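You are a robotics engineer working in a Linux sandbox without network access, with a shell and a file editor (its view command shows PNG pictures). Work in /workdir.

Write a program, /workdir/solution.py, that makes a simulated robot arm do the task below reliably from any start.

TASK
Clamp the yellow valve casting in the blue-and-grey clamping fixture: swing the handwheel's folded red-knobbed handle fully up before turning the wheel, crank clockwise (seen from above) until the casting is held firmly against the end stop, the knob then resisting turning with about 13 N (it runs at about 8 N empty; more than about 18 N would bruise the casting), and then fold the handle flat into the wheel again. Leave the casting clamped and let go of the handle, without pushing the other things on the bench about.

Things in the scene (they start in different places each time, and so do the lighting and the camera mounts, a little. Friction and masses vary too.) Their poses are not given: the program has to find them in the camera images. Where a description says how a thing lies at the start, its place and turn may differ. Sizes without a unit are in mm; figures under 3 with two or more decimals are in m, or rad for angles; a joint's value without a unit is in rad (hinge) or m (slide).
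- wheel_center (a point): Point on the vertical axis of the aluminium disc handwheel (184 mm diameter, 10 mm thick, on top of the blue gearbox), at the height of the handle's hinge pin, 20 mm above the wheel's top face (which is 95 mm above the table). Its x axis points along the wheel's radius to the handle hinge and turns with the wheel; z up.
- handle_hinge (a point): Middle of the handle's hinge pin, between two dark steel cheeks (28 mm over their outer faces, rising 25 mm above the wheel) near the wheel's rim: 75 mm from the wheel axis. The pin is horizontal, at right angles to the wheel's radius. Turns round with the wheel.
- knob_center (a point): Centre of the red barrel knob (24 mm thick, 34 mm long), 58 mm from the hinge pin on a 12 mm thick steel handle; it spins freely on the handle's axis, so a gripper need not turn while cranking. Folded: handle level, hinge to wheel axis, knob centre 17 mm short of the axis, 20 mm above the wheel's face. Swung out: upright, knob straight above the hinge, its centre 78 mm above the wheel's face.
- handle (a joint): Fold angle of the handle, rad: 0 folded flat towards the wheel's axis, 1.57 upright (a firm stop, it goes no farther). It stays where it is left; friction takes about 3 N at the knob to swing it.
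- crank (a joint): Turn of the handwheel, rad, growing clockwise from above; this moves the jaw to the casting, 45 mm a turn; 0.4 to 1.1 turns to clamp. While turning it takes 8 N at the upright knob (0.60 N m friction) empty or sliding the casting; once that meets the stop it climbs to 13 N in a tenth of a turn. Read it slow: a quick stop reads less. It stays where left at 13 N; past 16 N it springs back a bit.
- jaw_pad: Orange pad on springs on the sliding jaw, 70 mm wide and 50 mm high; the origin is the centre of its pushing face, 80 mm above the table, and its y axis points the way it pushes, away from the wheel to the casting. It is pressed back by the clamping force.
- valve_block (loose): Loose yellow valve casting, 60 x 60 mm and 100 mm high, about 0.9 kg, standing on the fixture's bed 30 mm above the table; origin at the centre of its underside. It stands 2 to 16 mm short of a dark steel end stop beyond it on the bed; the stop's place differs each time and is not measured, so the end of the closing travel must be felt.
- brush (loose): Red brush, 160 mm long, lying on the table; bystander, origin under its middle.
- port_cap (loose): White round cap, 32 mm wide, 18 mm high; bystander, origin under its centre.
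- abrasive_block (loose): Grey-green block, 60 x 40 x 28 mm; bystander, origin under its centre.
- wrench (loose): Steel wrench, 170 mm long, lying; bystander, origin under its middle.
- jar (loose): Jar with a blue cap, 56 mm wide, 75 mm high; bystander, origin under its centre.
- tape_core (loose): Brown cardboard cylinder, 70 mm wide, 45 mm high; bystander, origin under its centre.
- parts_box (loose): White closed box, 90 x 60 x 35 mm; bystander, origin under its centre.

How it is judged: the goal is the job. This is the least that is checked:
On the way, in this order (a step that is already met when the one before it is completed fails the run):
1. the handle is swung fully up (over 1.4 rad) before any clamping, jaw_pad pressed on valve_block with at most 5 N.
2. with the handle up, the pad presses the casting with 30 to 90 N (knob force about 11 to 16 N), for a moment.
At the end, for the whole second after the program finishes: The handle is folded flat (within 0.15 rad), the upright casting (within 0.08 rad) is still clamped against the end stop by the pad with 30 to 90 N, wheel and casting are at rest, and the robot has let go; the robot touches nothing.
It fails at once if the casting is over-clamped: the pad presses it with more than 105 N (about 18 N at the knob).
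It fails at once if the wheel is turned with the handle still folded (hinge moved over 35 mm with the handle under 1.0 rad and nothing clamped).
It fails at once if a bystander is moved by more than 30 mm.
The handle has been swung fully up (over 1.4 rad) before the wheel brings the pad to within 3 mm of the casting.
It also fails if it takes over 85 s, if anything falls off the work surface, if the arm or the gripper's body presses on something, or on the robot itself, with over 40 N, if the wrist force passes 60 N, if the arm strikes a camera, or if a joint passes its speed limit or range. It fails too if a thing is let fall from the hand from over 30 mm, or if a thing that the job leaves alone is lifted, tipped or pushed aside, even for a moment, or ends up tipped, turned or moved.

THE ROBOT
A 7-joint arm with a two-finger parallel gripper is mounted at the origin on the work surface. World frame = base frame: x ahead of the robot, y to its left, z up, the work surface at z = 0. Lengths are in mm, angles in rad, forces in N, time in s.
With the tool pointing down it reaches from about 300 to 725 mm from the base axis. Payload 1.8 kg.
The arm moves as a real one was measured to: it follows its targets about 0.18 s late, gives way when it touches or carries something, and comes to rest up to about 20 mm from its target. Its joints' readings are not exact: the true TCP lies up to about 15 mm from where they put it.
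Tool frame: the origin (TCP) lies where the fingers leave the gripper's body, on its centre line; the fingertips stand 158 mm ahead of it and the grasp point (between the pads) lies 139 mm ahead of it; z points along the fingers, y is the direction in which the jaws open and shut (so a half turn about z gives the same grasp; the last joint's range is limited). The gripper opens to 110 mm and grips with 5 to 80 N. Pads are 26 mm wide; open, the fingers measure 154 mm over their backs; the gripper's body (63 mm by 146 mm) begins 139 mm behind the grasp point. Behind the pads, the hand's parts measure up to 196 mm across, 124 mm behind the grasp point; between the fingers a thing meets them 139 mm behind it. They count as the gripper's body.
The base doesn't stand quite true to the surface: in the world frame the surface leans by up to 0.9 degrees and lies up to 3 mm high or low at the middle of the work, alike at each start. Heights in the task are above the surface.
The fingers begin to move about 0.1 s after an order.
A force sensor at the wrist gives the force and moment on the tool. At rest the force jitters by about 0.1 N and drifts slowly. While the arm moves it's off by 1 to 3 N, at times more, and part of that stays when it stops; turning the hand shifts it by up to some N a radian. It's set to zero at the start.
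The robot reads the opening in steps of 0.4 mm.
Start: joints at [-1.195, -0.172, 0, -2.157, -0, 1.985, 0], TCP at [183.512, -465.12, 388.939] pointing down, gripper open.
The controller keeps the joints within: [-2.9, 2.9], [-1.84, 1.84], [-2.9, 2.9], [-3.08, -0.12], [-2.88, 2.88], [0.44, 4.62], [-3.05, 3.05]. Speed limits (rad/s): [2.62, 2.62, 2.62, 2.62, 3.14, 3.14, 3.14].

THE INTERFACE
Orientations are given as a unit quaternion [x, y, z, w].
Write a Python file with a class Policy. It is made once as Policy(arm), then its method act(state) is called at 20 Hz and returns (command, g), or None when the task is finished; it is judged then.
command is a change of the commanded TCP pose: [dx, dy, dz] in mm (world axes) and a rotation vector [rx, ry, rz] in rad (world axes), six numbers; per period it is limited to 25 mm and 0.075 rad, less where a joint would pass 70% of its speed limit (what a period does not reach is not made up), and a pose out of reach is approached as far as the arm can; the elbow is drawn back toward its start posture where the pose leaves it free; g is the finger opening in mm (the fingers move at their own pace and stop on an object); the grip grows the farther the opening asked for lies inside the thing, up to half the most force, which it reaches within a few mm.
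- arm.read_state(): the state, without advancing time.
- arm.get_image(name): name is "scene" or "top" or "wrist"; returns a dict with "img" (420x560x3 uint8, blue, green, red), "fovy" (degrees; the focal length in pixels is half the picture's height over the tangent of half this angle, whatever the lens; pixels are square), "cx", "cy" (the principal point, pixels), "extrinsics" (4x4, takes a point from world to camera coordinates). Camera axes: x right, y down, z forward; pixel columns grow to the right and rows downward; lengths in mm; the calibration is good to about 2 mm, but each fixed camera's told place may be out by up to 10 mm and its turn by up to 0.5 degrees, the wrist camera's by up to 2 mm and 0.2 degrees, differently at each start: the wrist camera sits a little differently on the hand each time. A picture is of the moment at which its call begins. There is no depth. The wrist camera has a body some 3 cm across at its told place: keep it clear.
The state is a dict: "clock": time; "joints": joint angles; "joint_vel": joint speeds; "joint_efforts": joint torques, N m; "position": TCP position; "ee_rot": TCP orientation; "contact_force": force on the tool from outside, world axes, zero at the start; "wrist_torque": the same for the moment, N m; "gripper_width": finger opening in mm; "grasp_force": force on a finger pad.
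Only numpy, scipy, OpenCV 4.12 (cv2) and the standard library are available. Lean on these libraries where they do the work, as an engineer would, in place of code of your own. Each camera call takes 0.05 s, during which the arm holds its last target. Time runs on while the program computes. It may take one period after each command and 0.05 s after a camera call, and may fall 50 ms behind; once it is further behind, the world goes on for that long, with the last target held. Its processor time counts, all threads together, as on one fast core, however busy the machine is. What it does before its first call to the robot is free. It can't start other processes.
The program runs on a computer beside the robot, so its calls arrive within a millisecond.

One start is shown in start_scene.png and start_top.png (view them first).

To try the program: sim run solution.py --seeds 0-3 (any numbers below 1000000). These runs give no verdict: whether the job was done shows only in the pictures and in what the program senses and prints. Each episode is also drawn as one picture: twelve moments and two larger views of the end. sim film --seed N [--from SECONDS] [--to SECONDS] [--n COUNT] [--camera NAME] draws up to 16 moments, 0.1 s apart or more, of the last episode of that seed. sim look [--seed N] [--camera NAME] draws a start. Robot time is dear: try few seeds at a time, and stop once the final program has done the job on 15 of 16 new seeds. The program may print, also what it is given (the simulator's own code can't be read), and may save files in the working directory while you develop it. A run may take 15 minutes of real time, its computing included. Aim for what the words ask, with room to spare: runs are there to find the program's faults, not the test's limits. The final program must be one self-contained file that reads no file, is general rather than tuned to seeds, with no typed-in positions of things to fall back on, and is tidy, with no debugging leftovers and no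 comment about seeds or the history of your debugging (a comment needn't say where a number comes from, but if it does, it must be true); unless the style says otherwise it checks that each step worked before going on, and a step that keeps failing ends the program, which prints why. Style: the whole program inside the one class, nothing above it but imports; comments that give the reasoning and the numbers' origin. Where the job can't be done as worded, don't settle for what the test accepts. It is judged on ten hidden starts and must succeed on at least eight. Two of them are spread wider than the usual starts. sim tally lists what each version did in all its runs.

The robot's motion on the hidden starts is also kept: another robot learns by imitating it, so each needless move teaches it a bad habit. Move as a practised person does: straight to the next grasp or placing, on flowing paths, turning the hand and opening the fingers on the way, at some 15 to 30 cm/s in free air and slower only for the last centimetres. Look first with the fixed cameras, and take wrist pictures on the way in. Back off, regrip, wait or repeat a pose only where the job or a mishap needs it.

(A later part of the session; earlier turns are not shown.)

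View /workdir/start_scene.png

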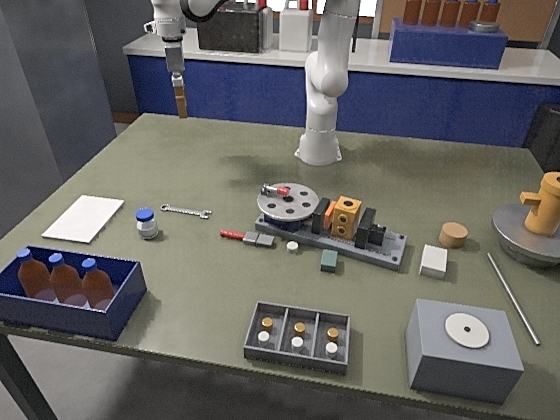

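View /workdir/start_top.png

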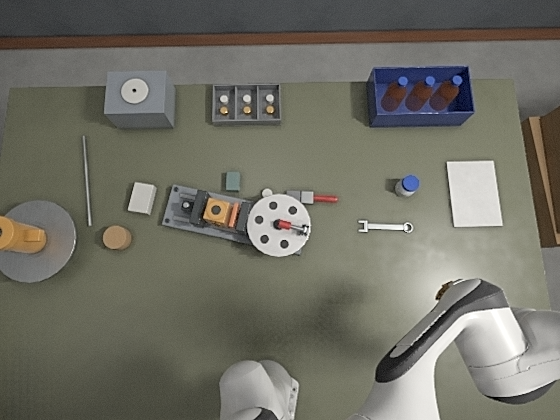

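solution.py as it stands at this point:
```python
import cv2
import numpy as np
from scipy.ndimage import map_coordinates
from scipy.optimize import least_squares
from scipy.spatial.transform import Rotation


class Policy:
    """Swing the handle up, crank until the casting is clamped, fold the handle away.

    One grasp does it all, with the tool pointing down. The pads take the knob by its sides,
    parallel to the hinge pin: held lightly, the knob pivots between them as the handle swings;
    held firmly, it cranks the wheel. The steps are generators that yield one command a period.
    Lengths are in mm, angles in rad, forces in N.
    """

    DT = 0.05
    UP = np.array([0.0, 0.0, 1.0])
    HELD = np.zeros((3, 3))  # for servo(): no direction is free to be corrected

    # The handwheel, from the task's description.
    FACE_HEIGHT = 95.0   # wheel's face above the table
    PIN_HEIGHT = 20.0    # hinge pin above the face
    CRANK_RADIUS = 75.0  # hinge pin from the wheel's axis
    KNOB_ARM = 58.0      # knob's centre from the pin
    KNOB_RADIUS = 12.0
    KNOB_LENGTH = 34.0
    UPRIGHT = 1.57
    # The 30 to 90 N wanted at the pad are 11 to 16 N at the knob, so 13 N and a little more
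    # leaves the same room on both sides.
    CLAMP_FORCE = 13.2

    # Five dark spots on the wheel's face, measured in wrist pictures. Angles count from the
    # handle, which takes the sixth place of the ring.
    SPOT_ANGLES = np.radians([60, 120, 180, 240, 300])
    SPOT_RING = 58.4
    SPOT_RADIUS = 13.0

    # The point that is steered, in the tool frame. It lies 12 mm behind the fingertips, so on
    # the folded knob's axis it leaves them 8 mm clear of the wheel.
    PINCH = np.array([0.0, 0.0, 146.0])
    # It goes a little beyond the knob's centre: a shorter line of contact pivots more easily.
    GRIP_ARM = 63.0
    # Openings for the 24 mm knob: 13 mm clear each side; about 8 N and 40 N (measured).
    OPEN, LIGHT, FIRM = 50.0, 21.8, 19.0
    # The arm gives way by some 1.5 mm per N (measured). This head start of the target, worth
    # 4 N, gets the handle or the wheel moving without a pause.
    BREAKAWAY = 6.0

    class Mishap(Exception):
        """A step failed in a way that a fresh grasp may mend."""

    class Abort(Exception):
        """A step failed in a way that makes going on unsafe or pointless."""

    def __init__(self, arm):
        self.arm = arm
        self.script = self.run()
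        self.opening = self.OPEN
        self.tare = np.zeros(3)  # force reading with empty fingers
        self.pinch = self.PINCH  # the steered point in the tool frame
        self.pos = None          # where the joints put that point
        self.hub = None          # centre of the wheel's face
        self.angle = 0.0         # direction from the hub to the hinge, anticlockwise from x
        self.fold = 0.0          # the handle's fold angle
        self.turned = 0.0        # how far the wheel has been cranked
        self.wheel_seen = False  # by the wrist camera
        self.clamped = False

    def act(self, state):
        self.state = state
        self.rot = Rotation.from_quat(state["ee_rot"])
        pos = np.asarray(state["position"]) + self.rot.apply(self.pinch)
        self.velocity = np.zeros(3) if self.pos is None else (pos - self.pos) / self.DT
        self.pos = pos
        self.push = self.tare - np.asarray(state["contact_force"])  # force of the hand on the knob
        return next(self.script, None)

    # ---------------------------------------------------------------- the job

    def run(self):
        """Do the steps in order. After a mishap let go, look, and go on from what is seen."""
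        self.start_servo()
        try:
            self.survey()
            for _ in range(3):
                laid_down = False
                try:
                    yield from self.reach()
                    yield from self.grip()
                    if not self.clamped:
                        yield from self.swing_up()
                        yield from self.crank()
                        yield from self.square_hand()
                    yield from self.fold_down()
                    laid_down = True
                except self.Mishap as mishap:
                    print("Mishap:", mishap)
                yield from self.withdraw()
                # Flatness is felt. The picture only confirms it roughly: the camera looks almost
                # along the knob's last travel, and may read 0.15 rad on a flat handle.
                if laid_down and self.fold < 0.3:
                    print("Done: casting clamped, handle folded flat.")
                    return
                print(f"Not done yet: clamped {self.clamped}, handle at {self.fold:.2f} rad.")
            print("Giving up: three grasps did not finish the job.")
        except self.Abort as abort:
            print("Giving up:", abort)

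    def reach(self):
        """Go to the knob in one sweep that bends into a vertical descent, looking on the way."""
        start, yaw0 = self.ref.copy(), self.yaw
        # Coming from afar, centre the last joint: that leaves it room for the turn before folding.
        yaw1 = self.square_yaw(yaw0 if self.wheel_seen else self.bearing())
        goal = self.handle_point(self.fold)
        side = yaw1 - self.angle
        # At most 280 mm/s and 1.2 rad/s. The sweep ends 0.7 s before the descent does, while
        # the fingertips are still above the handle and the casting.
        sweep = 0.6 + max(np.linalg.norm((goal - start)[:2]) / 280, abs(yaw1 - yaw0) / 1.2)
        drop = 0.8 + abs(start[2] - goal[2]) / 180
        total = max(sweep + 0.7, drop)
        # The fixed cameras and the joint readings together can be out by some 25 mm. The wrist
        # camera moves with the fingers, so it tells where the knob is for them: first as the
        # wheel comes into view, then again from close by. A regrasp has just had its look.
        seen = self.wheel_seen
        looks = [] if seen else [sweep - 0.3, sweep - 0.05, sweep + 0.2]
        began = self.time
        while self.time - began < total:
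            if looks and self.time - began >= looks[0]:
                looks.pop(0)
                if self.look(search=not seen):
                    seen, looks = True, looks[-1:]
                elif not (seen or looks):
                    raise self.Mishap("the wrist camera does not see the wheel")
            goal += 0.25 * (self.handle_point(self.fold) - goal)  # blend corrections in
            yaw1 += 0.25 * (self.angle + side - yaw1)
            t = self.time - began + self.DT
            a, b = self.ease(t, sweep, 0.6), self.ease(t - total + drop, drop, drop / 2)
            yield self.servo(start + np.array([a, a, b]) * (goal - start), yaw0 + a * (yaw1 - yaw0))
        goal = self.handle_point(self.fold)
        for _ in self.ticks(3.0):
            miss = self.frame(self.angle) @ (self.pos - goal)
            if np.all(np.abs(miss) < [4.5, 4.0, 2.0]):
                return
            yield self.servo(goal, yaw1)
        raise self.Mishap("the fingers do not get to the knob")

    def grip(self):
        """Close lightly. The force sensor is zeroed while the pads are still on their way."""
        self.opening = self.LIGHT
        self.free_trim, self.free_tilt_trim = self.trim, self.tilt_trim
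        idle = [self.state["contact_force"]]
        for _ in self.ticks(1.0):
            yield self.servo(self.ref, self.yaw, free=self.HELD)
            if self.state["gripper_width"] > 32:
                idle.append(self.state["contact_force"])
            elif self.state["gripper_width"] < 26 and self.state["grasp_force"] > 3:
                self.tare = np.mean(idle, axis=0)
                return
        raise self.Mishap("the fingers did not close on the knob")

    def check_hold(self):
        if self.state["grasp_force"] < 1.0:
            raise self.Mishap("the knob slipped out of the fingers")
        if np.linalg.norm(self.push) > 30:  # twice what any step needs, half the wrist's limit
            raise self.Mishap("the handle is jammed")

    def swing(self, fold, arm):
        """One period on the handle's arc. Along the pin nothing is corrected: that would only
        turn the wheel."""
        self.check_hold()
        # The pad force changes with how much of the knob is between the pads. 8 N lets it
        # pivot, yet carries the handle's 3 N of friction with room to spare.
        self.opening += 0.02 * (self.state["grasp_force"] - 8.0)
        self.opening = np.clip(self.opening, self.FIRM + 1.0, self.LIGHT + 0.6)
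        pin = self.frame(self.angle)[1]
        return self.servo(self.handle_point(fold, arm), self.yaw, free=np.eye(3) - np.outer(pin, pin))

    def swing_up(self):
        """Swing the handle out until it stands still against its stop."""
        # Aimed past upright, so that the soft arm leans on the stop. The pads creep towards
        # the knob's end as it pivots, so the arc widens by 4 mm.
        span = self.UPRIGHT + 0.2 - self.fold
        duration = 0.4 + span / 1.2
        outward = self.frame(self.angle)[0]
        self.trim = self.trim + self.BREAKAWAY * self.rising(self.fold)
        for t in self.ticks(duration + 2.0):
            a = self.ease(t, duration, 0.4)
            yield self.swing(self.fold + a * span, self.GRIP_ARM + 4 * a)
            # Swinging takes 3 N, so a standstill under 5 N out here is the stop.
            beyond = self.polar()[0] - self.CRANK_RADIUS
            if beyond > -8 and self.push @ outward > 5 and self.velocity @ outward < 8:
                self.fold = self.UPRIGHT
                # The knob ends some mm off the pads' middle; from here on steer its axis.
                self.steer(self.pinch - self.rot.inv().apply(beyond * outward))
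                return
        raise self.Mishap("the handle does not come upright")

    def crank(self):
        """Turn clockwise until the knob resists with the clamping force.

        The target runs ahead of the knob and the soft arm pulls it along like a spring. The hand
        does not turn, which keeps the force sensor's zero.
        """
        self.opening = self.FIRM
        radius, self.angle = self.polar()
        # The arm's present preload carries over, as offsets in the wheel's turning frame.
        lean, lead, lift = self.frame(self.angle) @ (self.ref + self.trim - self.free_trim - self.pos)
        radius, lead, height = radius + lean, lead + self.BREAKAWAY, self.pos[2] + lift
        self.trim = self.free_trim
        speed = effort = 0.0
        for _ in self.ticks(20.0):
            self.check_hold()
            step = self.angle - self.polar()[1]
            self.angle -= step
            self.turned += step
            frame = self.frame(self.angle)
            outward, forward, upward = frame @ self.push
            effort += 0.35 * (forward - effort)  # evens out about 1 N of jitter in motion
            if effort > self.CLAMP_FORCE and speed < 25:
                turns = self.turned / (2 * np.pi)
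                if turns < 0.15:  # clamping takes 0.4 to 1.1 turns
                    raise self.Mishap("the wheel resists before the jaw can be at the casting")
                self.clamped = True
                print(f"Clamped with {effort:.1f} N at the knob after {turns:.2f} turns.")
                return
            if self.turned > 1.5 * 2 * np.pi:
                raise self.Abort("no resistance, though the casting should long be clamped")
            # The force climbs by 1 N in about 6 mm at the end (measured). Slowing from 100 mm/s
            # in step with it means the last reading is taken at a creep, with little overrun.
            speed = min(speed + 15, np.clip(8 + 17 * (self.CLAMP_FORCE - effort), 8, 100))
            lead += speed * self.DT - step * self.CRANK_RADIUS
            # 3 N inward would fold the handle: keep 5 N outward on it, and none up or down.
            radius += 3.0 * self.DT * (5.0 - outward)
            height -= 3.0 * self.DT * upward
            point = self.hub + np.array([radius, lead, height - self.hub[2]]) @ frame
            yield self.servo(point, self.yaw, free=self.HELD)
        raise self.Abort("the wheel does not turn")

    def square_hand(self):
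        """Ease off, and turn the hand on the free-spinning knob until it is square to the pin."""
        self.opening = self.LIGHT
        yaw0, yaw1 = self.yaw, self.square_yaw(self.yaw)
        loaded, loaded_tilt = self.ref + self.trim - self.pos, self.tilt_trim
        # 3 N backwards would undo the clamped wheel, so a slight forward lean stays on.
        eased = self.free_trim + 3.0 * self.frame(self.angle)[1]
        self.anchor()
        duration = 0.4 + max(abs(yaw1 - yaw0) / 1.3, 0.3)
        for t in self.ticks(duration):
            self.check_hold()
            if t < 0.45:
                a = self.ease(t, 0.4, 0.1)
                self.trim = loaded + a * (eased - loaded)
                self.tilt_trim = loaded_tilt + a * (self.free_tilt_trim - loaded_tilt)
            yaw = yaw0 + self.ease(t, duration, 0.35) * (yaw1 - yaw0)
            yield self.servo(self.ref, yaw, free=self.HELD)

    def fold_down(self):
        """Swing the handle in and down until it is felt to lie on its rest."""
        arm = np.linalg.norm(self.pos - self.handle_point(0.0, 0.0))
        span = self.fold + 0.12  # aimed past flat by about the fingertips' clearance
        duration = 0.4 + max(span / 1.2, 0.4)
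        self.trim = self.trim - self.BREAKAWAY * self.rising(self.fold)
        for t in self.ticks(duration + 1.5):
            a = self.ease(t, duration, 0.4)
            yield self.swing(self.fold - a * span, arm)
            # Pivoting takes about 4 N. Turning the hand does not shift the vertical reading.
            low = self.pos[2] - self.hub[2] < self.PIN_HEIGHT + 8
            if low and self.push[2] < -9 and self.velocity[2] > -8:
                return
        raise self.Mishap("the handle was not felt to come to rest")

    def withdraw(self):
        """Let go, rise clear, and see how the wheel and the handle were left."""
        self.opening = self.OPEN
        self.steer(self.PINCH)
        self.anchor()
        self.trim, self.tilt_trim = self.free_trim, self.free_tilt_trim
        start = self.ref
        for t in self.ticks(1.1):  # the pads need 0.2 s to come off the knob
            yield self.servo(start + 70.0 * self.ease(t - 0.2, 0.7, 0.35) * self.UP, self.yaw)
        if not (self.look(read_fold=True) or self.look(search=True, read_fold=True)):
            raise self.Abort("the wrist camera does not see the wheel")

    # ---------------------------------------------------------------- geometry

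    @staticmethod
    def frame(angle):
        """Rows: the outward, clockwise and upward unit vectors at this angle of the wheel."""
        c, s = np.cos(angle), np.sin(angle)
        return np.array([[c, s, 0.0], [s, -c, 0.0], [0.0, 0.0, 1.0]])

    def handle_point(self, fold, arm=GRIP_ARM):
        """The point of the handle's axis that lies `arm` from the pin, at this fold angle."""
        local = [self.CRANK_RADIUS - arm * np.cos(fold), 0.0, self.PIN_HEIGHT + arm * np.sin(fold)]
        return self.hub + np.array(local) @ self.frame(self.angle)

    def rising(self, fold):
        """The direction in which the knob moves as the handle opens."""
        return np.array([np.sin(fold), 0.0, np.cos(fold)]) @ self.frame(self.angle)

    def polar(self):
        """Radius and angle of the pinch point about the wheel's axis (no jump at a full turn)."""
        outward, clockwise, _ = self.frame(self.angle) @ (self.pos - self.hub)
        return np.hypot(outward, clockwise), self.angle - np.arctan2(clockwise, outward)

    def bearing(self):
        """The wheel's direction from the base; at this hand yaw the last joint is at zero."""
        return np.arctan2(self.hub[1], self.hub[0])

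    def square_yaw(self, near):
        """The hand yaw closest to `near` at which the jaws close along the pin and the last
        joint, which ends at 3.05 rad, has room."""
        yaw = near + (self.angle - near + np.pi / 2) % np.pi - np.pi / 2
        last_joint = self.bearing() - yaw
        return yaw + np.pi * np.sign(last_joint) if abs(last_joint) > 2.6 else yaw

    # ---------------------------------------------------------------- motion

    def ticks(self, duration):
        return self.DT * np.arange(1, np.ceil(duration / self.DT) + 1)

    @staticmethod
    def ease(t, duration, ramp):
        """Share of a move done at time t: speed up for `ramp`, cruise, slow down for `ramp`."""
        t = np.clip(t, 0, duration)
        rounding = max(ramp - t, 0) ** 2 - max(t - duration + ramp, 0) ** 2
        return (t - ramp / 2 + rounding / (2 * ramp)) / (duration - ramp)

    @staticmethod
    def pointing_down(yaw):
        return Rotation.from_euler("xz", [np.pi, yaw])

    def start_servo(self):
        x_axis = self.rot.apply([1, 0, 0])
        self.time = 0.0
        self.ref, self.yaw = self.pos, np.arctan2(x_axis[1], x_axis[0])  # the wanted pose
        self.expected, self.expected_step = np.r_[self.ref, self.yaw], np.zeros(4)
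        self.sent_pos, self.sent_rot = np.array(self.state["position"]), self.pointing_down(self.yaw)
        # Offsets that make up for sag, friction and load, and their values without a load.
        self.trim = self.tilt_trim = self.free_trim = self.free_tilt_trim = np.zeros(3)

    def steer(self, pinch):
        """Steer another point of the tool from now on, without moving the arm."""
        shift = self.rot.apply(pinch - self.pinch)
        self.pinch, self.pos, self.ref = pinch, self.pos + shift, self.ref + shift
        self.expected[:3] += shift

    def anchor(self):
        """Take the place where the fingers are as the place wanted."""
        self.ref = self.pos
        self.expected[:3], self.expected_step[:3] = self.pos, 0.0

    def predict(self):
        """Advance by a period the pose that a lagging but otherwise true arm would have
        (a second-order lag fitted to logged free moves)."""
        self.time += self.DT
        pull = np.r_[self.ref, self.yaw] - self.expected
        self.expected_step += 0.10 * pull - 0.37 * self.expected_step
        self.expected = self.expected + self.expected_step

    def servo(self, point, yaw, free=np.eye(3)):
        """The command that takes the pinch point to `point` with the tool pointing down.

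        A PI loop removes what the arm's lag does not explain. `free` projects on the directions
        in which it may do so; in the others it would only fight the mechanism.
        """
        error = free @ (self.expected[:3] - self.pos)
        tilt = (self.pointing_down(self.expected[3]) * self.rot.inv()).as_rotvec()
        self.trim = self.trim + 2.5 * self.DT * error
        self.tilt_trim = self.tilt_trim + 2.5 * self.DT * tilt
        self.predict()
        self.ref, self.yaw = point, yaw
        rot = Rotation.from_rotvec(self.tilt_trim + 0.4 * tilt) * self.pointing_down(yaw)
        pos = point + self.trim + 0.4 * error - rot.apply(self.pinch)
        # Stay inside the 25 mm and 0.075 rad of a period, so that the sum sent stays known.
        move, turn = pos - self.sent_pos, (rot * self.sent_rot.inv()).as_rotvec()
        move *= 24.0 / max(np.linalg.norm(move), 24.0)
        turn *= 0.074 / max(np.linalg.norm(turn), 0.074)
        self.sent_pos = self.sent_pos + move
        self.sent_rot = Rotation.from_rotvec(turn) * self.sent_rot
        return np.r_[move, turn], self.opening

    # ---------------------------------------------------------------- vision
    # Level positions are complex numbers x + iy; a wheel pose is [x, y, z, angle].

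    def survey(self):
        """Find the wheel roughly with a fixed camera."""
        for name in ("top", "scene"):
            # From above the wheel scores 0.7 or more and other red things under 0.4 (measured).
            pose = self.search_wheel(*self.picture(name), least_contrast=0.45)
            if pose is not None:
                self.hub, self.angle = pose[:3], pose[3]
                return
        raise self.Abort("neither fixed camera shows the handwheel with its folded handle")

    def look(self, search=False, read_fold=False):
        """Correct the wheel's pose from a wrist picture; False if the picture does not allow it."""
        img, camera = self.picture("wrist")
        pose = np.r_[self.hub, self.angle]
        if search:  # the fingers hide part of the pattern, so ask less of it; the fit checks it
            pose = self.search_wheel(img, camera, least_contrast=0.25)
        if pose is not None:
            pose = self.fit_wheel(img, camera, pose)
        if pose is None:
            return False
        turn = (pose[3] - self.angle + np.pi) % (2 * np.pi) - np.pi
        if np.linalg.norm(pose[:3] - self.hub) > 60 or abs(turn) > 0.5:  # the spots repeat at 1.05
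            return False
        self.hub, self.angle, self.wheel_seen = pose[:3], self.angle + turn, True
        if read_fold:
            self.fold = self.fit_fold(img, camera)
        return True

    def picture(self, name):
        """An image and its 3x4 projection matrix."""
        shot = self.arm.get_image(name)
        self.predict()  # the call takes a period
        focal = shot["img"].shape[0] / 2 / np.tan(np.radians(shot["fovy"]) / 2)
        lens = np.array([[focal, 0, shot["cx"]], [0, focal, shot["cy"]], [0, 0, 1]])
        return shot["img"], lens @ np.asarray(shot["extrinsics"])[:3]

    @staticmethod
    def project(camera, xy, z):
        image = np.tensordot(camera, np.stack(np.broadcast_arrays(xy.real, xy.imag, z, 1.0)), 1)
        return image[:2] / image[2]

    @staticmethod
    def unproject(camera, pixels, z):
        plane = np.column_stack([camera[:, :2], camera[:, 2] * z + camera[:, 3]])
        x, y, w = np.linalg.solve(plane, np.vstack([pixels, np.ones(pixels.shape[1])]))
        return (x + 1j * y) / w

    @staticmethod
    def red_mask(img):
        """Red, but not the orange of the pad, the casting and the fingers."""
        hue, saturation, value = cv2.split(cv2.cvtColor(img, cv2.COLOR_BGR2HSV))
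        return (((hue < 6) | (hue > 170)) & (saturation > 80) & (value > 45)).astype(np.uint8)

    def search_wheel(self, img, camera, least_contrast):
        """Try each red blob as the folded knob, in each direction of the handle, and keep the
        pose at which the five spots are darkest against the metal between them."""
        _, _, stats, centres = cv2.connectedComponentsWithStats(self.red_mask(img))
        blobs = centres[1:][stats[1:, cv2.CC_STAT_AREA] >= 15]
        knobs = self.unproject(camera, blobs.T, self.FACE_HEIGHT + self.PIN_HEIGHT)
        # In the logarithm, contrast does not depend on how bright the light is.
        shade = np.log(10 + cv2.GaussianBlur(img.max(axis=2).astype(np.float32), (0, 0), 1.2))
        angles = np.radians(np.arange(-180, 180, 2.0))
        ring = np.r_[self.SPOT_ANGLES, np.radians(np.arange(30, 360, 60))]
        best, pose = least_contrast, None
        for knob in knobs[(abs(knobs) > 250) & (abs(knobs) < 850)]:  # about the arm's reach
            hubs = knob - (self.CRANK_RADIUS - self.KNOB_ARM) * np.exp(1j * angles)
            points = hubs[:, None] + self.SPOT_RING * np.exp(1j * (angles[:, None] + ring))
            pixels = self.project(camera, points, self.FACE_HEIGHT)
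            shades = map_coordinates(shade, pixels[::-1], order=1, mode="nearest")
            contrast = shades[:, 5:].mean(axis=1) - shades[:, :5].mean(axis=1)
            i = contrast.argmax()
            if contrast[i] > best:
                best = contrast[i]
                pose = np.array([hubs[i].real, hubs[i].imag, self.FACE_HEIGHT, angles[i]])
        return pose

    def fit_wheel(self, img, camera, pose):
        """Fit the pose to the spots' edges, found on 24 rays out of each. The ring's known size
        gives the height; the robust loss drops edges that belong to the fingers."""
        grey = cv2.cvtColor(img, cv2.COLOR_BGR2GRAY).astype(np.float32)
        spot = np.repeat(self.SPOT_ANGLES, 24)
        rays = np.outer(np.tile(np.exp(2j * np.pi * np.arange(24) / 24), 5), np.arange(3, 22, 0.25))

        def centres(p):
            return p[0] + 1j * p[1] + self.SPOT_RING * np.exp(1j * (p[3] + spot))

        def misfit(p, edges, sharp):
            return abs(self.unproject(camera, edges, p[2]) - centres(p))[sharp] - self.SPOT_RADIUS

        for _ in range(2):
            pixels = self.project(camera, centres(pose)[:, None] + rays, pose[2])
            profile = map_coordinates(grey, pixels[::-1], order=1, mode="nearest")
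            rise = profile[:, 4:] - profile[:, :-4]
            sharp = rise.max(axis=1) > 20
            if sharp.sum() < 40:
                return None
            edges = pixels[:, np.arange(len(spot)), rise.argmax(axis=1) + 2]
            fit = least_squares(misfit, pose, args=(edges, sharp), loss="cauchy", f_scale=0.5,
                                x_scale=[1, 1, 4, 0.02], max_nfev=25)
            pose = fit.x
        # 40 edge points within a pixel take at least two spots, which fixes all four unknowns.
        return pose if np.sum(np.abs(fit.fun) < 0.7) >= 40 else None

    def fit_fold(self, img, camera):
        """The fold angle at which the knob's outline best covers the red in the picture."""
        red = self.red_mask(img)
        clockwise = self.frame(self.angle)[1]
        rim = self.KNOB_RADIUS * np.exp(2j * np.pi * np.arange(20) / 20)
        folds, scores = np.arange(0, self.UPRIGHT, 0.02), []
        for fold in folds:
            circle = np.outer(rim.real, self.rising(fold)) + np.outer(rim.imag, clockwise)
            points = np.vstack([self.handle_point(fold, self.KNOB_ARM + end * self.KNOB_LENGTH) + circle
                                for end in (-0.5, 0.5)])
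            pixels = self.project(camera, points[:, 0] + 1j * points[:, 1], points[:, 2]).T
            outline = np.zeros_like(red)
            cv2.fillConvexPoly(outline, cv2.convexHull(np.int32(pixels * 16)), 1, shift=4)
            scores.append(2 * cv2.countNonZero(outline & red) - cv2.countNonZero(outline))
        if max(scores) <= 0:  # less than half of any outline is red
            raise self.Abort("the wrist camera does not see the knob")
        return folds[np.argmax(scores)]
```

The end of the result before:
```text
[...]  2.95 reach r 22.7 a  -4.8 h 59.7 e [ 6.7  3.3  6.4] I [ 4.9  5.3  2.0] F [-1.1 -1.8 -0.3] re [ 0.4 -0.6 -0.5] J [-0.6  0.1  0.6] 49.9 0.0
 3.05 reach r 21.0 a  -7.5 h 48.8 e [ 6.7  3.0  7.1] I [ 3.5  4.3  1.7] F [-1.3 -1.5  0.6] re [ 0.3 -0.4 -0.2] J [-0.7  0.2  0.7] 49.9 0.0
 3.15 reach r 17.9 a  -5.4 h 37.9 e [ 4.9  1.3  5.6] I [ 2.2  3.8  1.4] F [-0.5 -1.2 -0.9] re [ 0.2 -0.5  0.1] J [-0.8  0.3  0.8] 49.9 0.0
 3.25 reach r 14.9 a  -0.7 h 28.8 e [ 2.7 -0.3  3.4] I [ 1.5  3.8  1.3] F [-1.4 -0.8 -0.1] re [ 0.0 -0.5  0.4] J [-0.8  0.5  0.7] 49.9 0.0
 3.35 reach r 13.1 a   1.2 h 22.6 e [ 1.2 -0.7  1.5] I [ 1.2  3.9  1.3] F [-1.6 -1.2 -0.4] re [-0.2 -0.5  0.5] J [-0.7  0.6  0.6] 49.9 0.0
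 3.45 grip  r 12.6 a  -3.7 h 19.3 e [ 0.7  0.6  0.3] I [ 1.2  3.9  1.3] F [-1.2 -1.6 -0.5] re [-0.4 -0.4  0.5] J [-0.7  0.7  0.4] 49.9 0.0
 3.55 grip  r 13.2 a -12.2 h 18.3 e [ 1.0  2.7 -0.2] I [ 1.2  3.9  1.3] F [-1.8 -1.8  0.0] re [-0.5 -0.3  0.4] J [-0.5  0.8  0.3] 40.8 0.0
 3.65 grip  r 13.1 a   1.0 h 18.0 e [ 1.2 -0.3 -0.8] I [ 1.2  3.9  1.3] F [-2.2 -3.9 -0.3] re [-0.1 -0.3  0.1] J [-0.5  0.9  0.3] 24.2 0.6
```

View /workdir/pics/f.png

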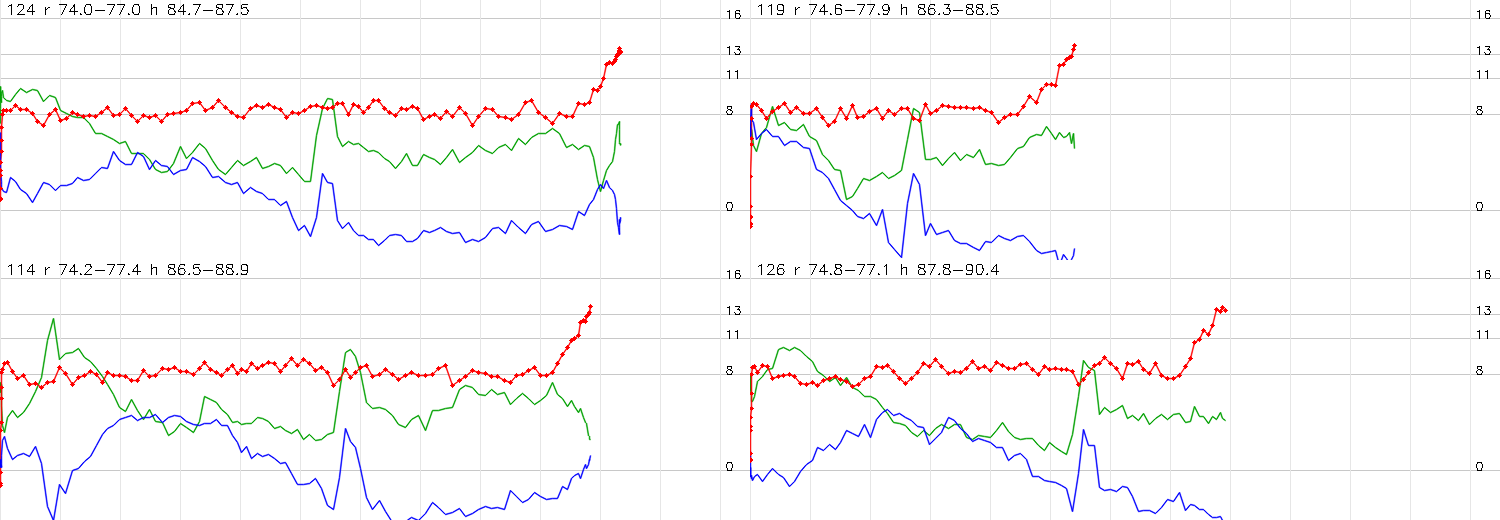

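```bash
cd /workdir; python3 - <<'E'
s=open('solution.py').read()
a='''        # The fixed cameras and the joint readings together can be out by some 25 mm. The wrist
        # camera moves with the fingers, so it tells where the knob is for them: first as the
        # wheel comes into view, then again from close by. A regrasp has just had its look.
'''
b='''        # The fixed cameras and the joint readings together can be out by some 25 mm. The wrist
        # camera moves with the fingers, so it tells where the knob is for them: first as the
        # wheel comes into view (with a second chance), then again from close by. A regrasp has
        # just had its look.
'''
assert a in s;open('solution.py','w').write(s.replace(a,b))
E
awk 'length>105' solution.py; sim run solution.py --seeds 5000-5007
```

```text
seed 5000: ran (16.0 s)
  peaks (forces smoothed over 0.04 s; joint_speed as a share of its limit): {'wrist_N': 13.97, 'joint_speed': 0.24}
  printed:
    Clamped with 13.3 N at the knob after 0.94 turns.
    Done: casting clamped, handle folded flat.
seed 5001: ran (15.9 s)
  peaks (forces smoothed over 0.04 s; joint_speed as a share of its limit): {'wrist_N': 14.12, 'joint_speed': 0.4}
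  printed:
    Clamped with 13.3 N at the knob after 0.84 turns.
    Done: casting clamped, handle folded flat.
seed 5002: ran (14.95 s)
  peaks (forces smoothed over 0.04 s; joint_speed as a share of its limit): {'wrist_N': 14.54, 'joint_speed': 0.4}
  printed:
    Clamped with 13.3 N at the knob after 0.66 turns.
    Done: casting clamped, handle folded flat.
seed 5003: ran (16.15 s)
  peaks (forces smoothed over 0.04 s; joint_speed as a share of its limit): {'wrist_N': 13.87, 'joint_speed': 0.39}
  printed:
    Clamped with 13.3 N at the knob after 0.83 turns.
    Done: casting clamped, handle folded flat.
seed 5004: ran (15.65 s)
  peaks (forces smoothed over 0.04 s; joint_speed as a share of its limit): {'wrist_N': 13.94, 'joint_speed': 0.37}
  printed:
    Clamped with 13.4 N at the knob after 0.88 turns.
    Done: casting clamped, handle folded flat.
seed 5005: ran (16.05 s)
  peaks (forces smoothed over 0.04 s; joint_speed as a share of its limit): {'wrist_N': 14.41, 'joint_speed': 0.41}
  printed:
    Clamped with 13.3 N at the knob after 0.75 turns.
    Done: casting clamped, handle folded flat.
seed 5006: ran (15.75 s)
  peaks (forces smoothed over 0.04 s; joint_speed as a share of its limit): {'wrist_N': 14.81, 'joint_speed': 0.18}
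  printed:
    Clamped with 13.3 N at the knob after 0.98 turns.
    Done: casting clamped, handle folded flat.
seed 5007: ran (14.7 s)
  peaks (forces smoothed over 0.04 s; joint_speed as a share of its limit): {'wrist_N': 15.42, 'joint_speed': 0.34}
  printed:
    Clamped with 13.3 N at the knob after 0.59 turns.
    Done: casting clamped, handle folded flat.
seed 5000 drawn, picture: /workdir/pics/film_70_5000.png
seed 5001 drawn, picture: /workdir/pics/film_70_5001.png
seed 5002 drawn, picture: /workdir/pics/film_70_5002.png
seed 5003 drawn, picture: /workdir/pics/film_70_5003.png
seed 5004 drawn, picture: /workdir/pics/film_70_5004.png
seed 5005 drawn, picture: /workdir/pics/film_70_5005.png
seed 5006 drawn, picture: /workdir/pics/film_70_5006.png
seed 5007 drawn, picture: /workdir/pics/film_70_5007.png
8 run
```

```bash
cd /workdir; sim run solution.py --seeds 5008-5015 | grep -v -E "printed|drawn"; python3 - <<'E'
import cv2,glob,numpy as np
I=[]
for s in range(5000,5016):
    im=cv2.imread(glob.glob(f'pics/film_*_{s}.png')[0]);a=cv2.resize(im[675:,:600],(400,300),interpolation=cv2.INTER_AREA);I.append(a)
cv2.imwrite('pics/t.png',np.vstack([np.hstack(I[i:i+4]) for i in range(0,16,4)]))
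I=[]
for s in range(5000,5016):
    im=cv2.imread(glob.glob(f'pics/film_*_{s}.png')[0]);I.append(cv2.resize(im[450+80:450+170,900+85:900+235],(400,240),interpolation=cv2.INTER_CUBIC))
cv2.imwrite('pics/s.png',np.vstack([np.hstack(I[i:i+4]) for i in range(0,16,4)]))
E
sim film --seed 5003 --from 2.5 --to 14.5 --n 16 --camera wrist; sim tally solution.py
```

View /workdir/pics/t.png

View /workdir/pics/s.png

```text
seed 5008: ran (15.8 s)
  peaks (forces smoothed over 0.04 s; joint_speed as a share of its limit): {'wrist_N': 13.95, 'joint_speed': 0.41}
    Clamped with 13.3 N at the knob after 0.82 turns.
    Done: casting clamped, handle folded flat.
seed 5009: ran (15.8 s)
  peaks (forces smoothed over 0.04 s; joint_speed as a share of its limit): {'wrist_N': 14.71, 'joint_speed': 0.41}
    Clamped with 13.4 N at the knob after 0.75 turns.
    Done: casting clamped, handle folded flat.
seed 5010: ran (15.65 s)
  peaks (forces smoothed over 0.04 s; joint_speed as a share of its limit): {'wrist_N': 13.91, 'joint_speed': 0.41}
    Clamped with 13.2 N at the knob after 0.73 turns.
    Done: casting clamped, handle folded flat.
seed 5011: ran (14.6 s)
  peaks (forces smoothed over 0.04 s; joint_speed as a share of its limit): {'wrist_N': 14.7, 'joint_speed': 0.34}
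    Clamped with 13.5 N at the knob after 0.60 turns.
    Done: casting clamped, handle folded flat.
seed 5012: ran (16.6 s)
  peaks (forces smoothed over 0.04 s; joint_speed as a share of its limit): {'wrist_N': 14.02, 'joint_speed': 0.38}
    Clamped with 13.4 N at the knob after 0.87 turns.
    Done: casting clamped, handle folded flat.
seed 5013: ran (14.6 s)
  peaks (forces smoothed over 0.04 s; joint_speed as a share of its limit): {'wrist_N': 14.22, 'joint_speed': 0.32}
    Clamped with 13.3 N at the knob after 0.57 turns.
    Done: casting clamped, handle folded flat.
seed 5014: ran (16.45 s)
  peaks (forces smoothed over 0.04 s; joint_speed as a share of its limit): {'wrist_N': 14.54, 'joint_speed': 0.42}
    Clamped with 13.3 N at the knob after 0.77 turns.
    Done: casting clamped, handle folded flat.
seed 5015: ran (16.0 s)
  peaks (forces smoothed over 0.04 s; joint_speed as a share of its limit): {'wrist_N': 14.09, 'joint_speed': 0.3}
    Clamped with 13.3 N at the knob after 0.92 turns.
    Done: casting clamped, handle folded flat.
8 run
picture: /workdir/pics/part_0_5003.png
version 1, grab.py: 40 runs, on seeds 0-7,100-131; peak wrist force 0 N, highest fall 0 mm, largest shift of a thing to be left alone 0 mm
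version 2, exp1.py: 1 runs, on seeds 1; peak wrist force 2 N, highest fall 0 mm, largest shift of a thing to be left alone 0 mm
version 3, exp2.py: 1 runs, on seeds 1; peak wrist force 12 N, highest fall 0 mm, largest shift of a thing to be left alone 0 mm
version 4, dev.py: 1 runs, on seeds 1; peak wrist force 14 N, highest fall 0 mm, largest shift of a thing to be left alone 0 mm
version 5, exp3.py: 1 runs, on seeds 2; peak wrist force 16 N, highest fall 0 mm, largest shift of a thing to be left alone 0 mm
version 6, dev.py: 4 runs, on seeds 0,3-4,6; peak wrist force 16 N, highest fall 0 mm, largest shift of a thing to be left alone 0 mm
version 7, dev.py: 4 runs, on seeds 5-8; peak wrist force 15 N, highest fall 0 mm, largest shift of a thing to be left alone 0 mm
version 8, dev.py: 4 runs, on seeds 6,9-11; peak wrist force 15 N, highest fall 0 mm, largest shift of a thing to be left alone 0 mm
version 9, exp4.py: 1 runs, on seeds 4; peak wrist force 14 N, highest fall 0 mm, largest shift of a thing to be left alone 0 mm
version 10, exp5.py: 1 runs, on seeds 3; peak wrist force 27 N, highest fall 0 mm, largest shift of a thing to be left alone 0 mm
version 11, dev.py: 4 runs, on seeds 114,119,124,126; peak wrist force 15 N, highest fall 0 mm, largest shift of a thing to be left alone 0 mm
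version 12, solution.py as it stands: 16 runs, on seeds 5000-5015; peak wrist force 15 N, highest fall 0 mm, largest shift of a thing to be left alone 0 mm
```

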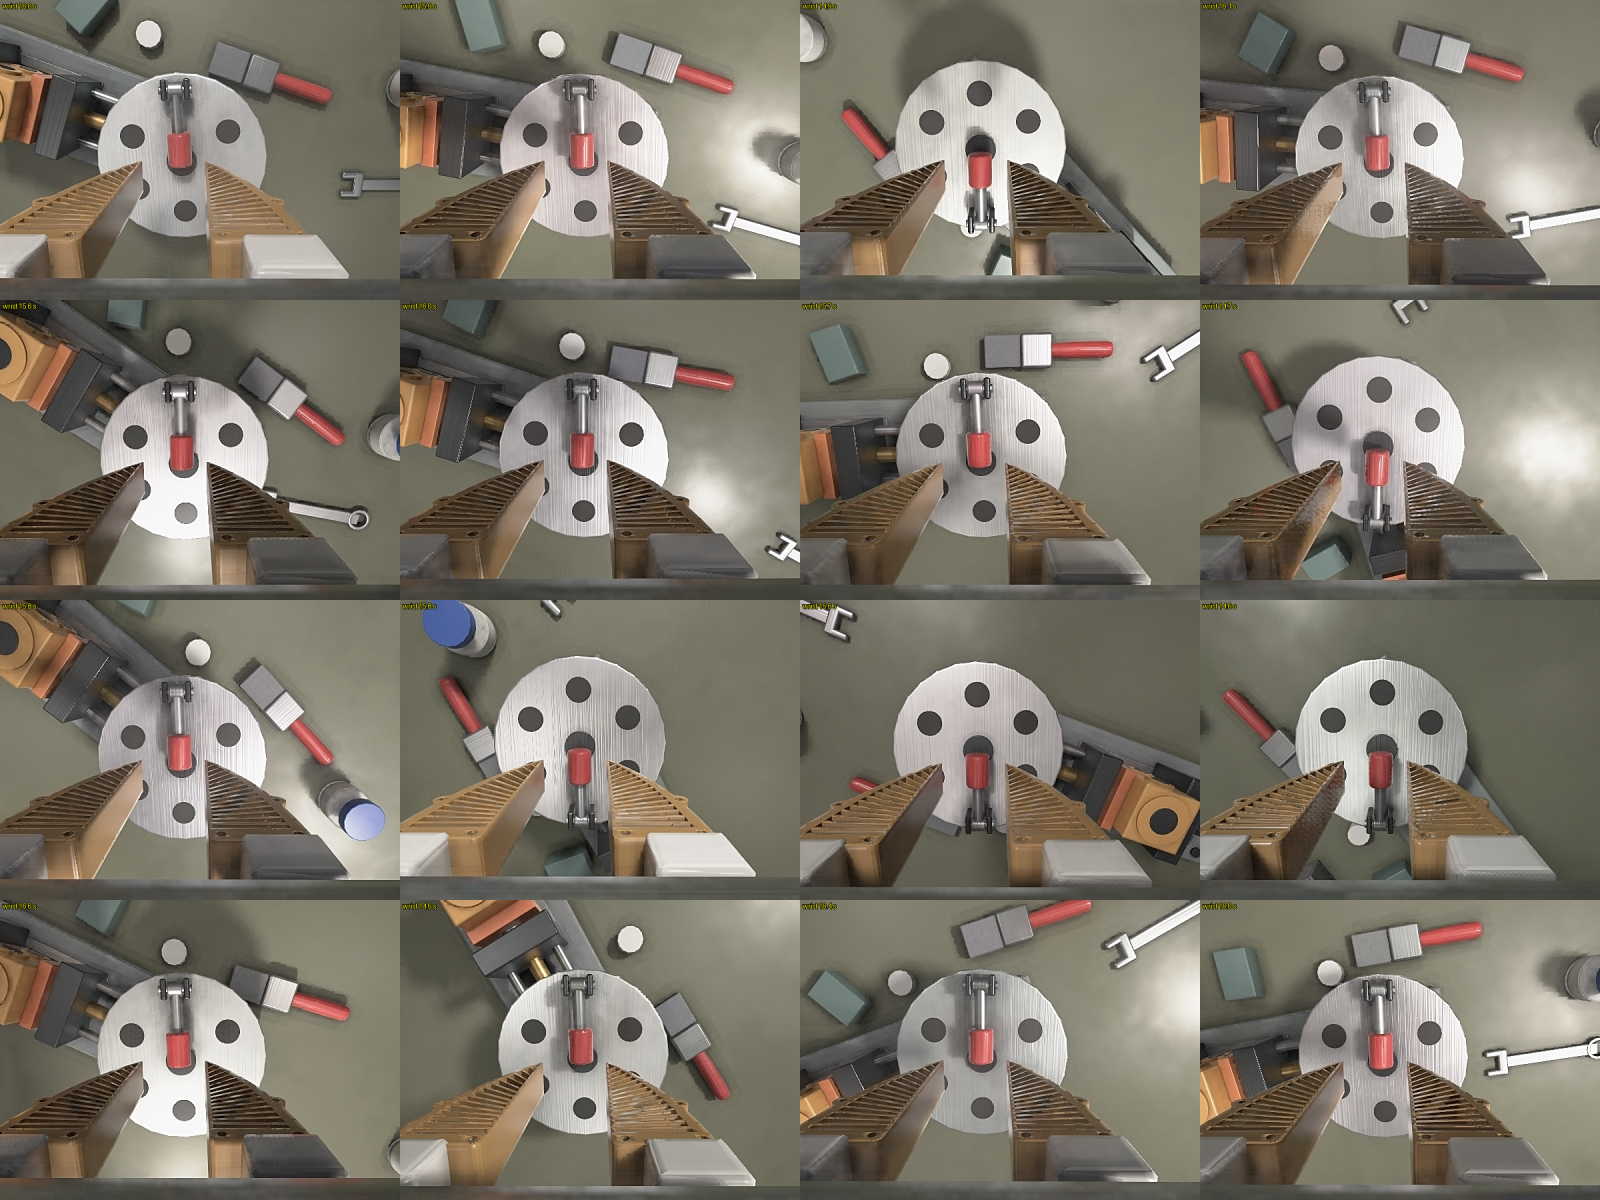

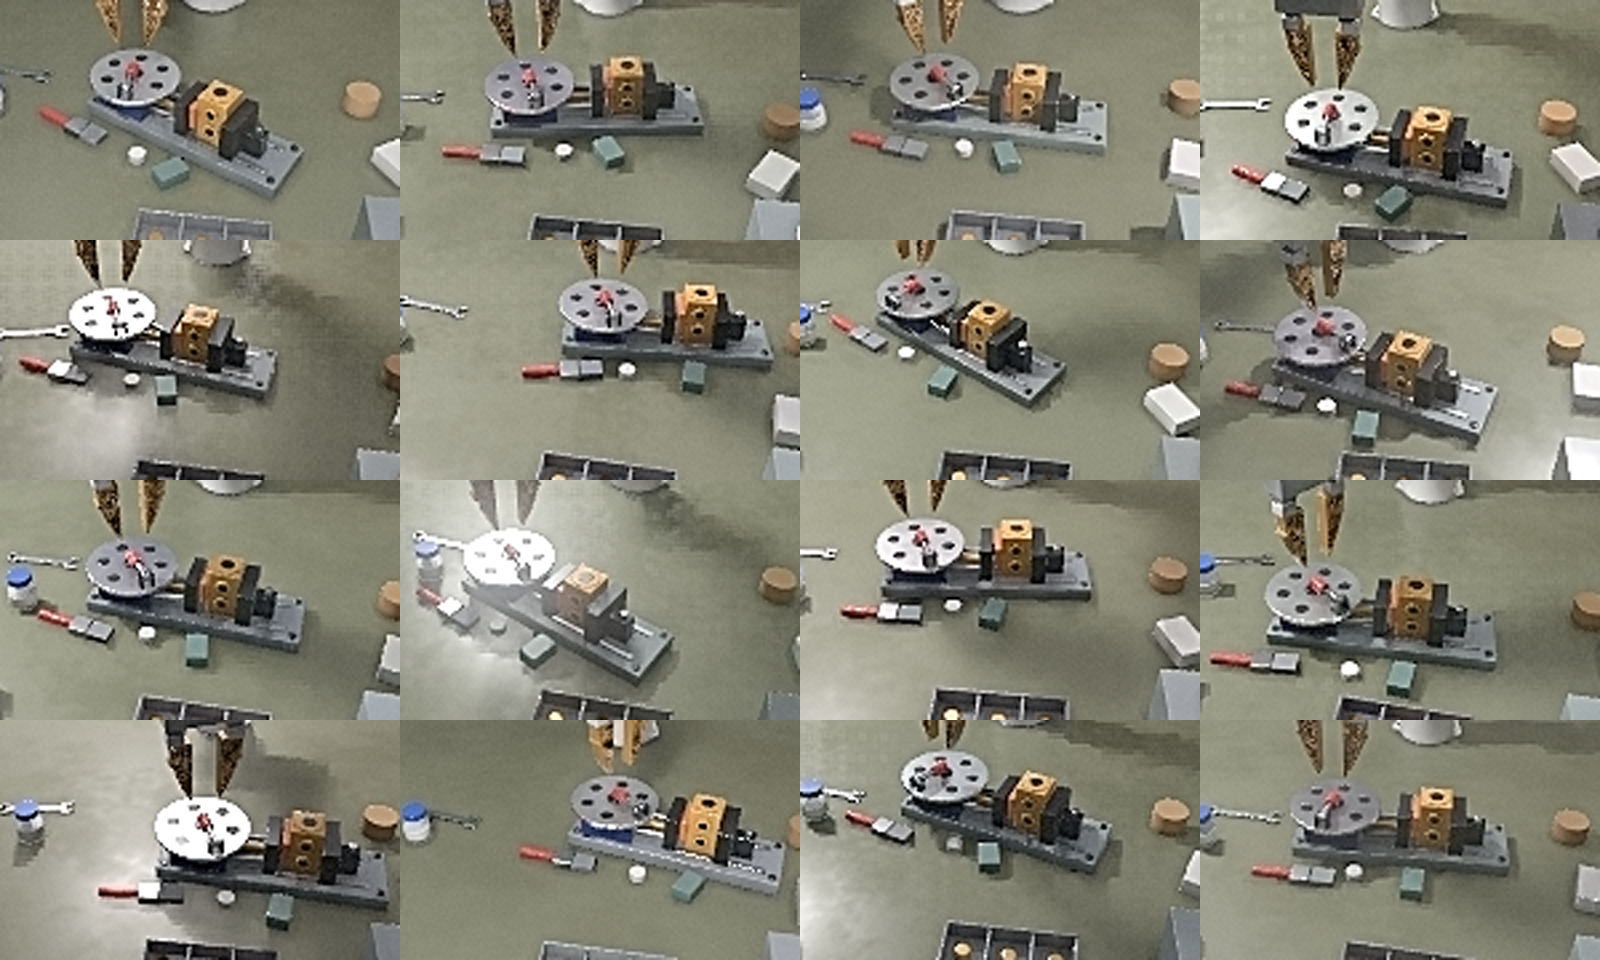

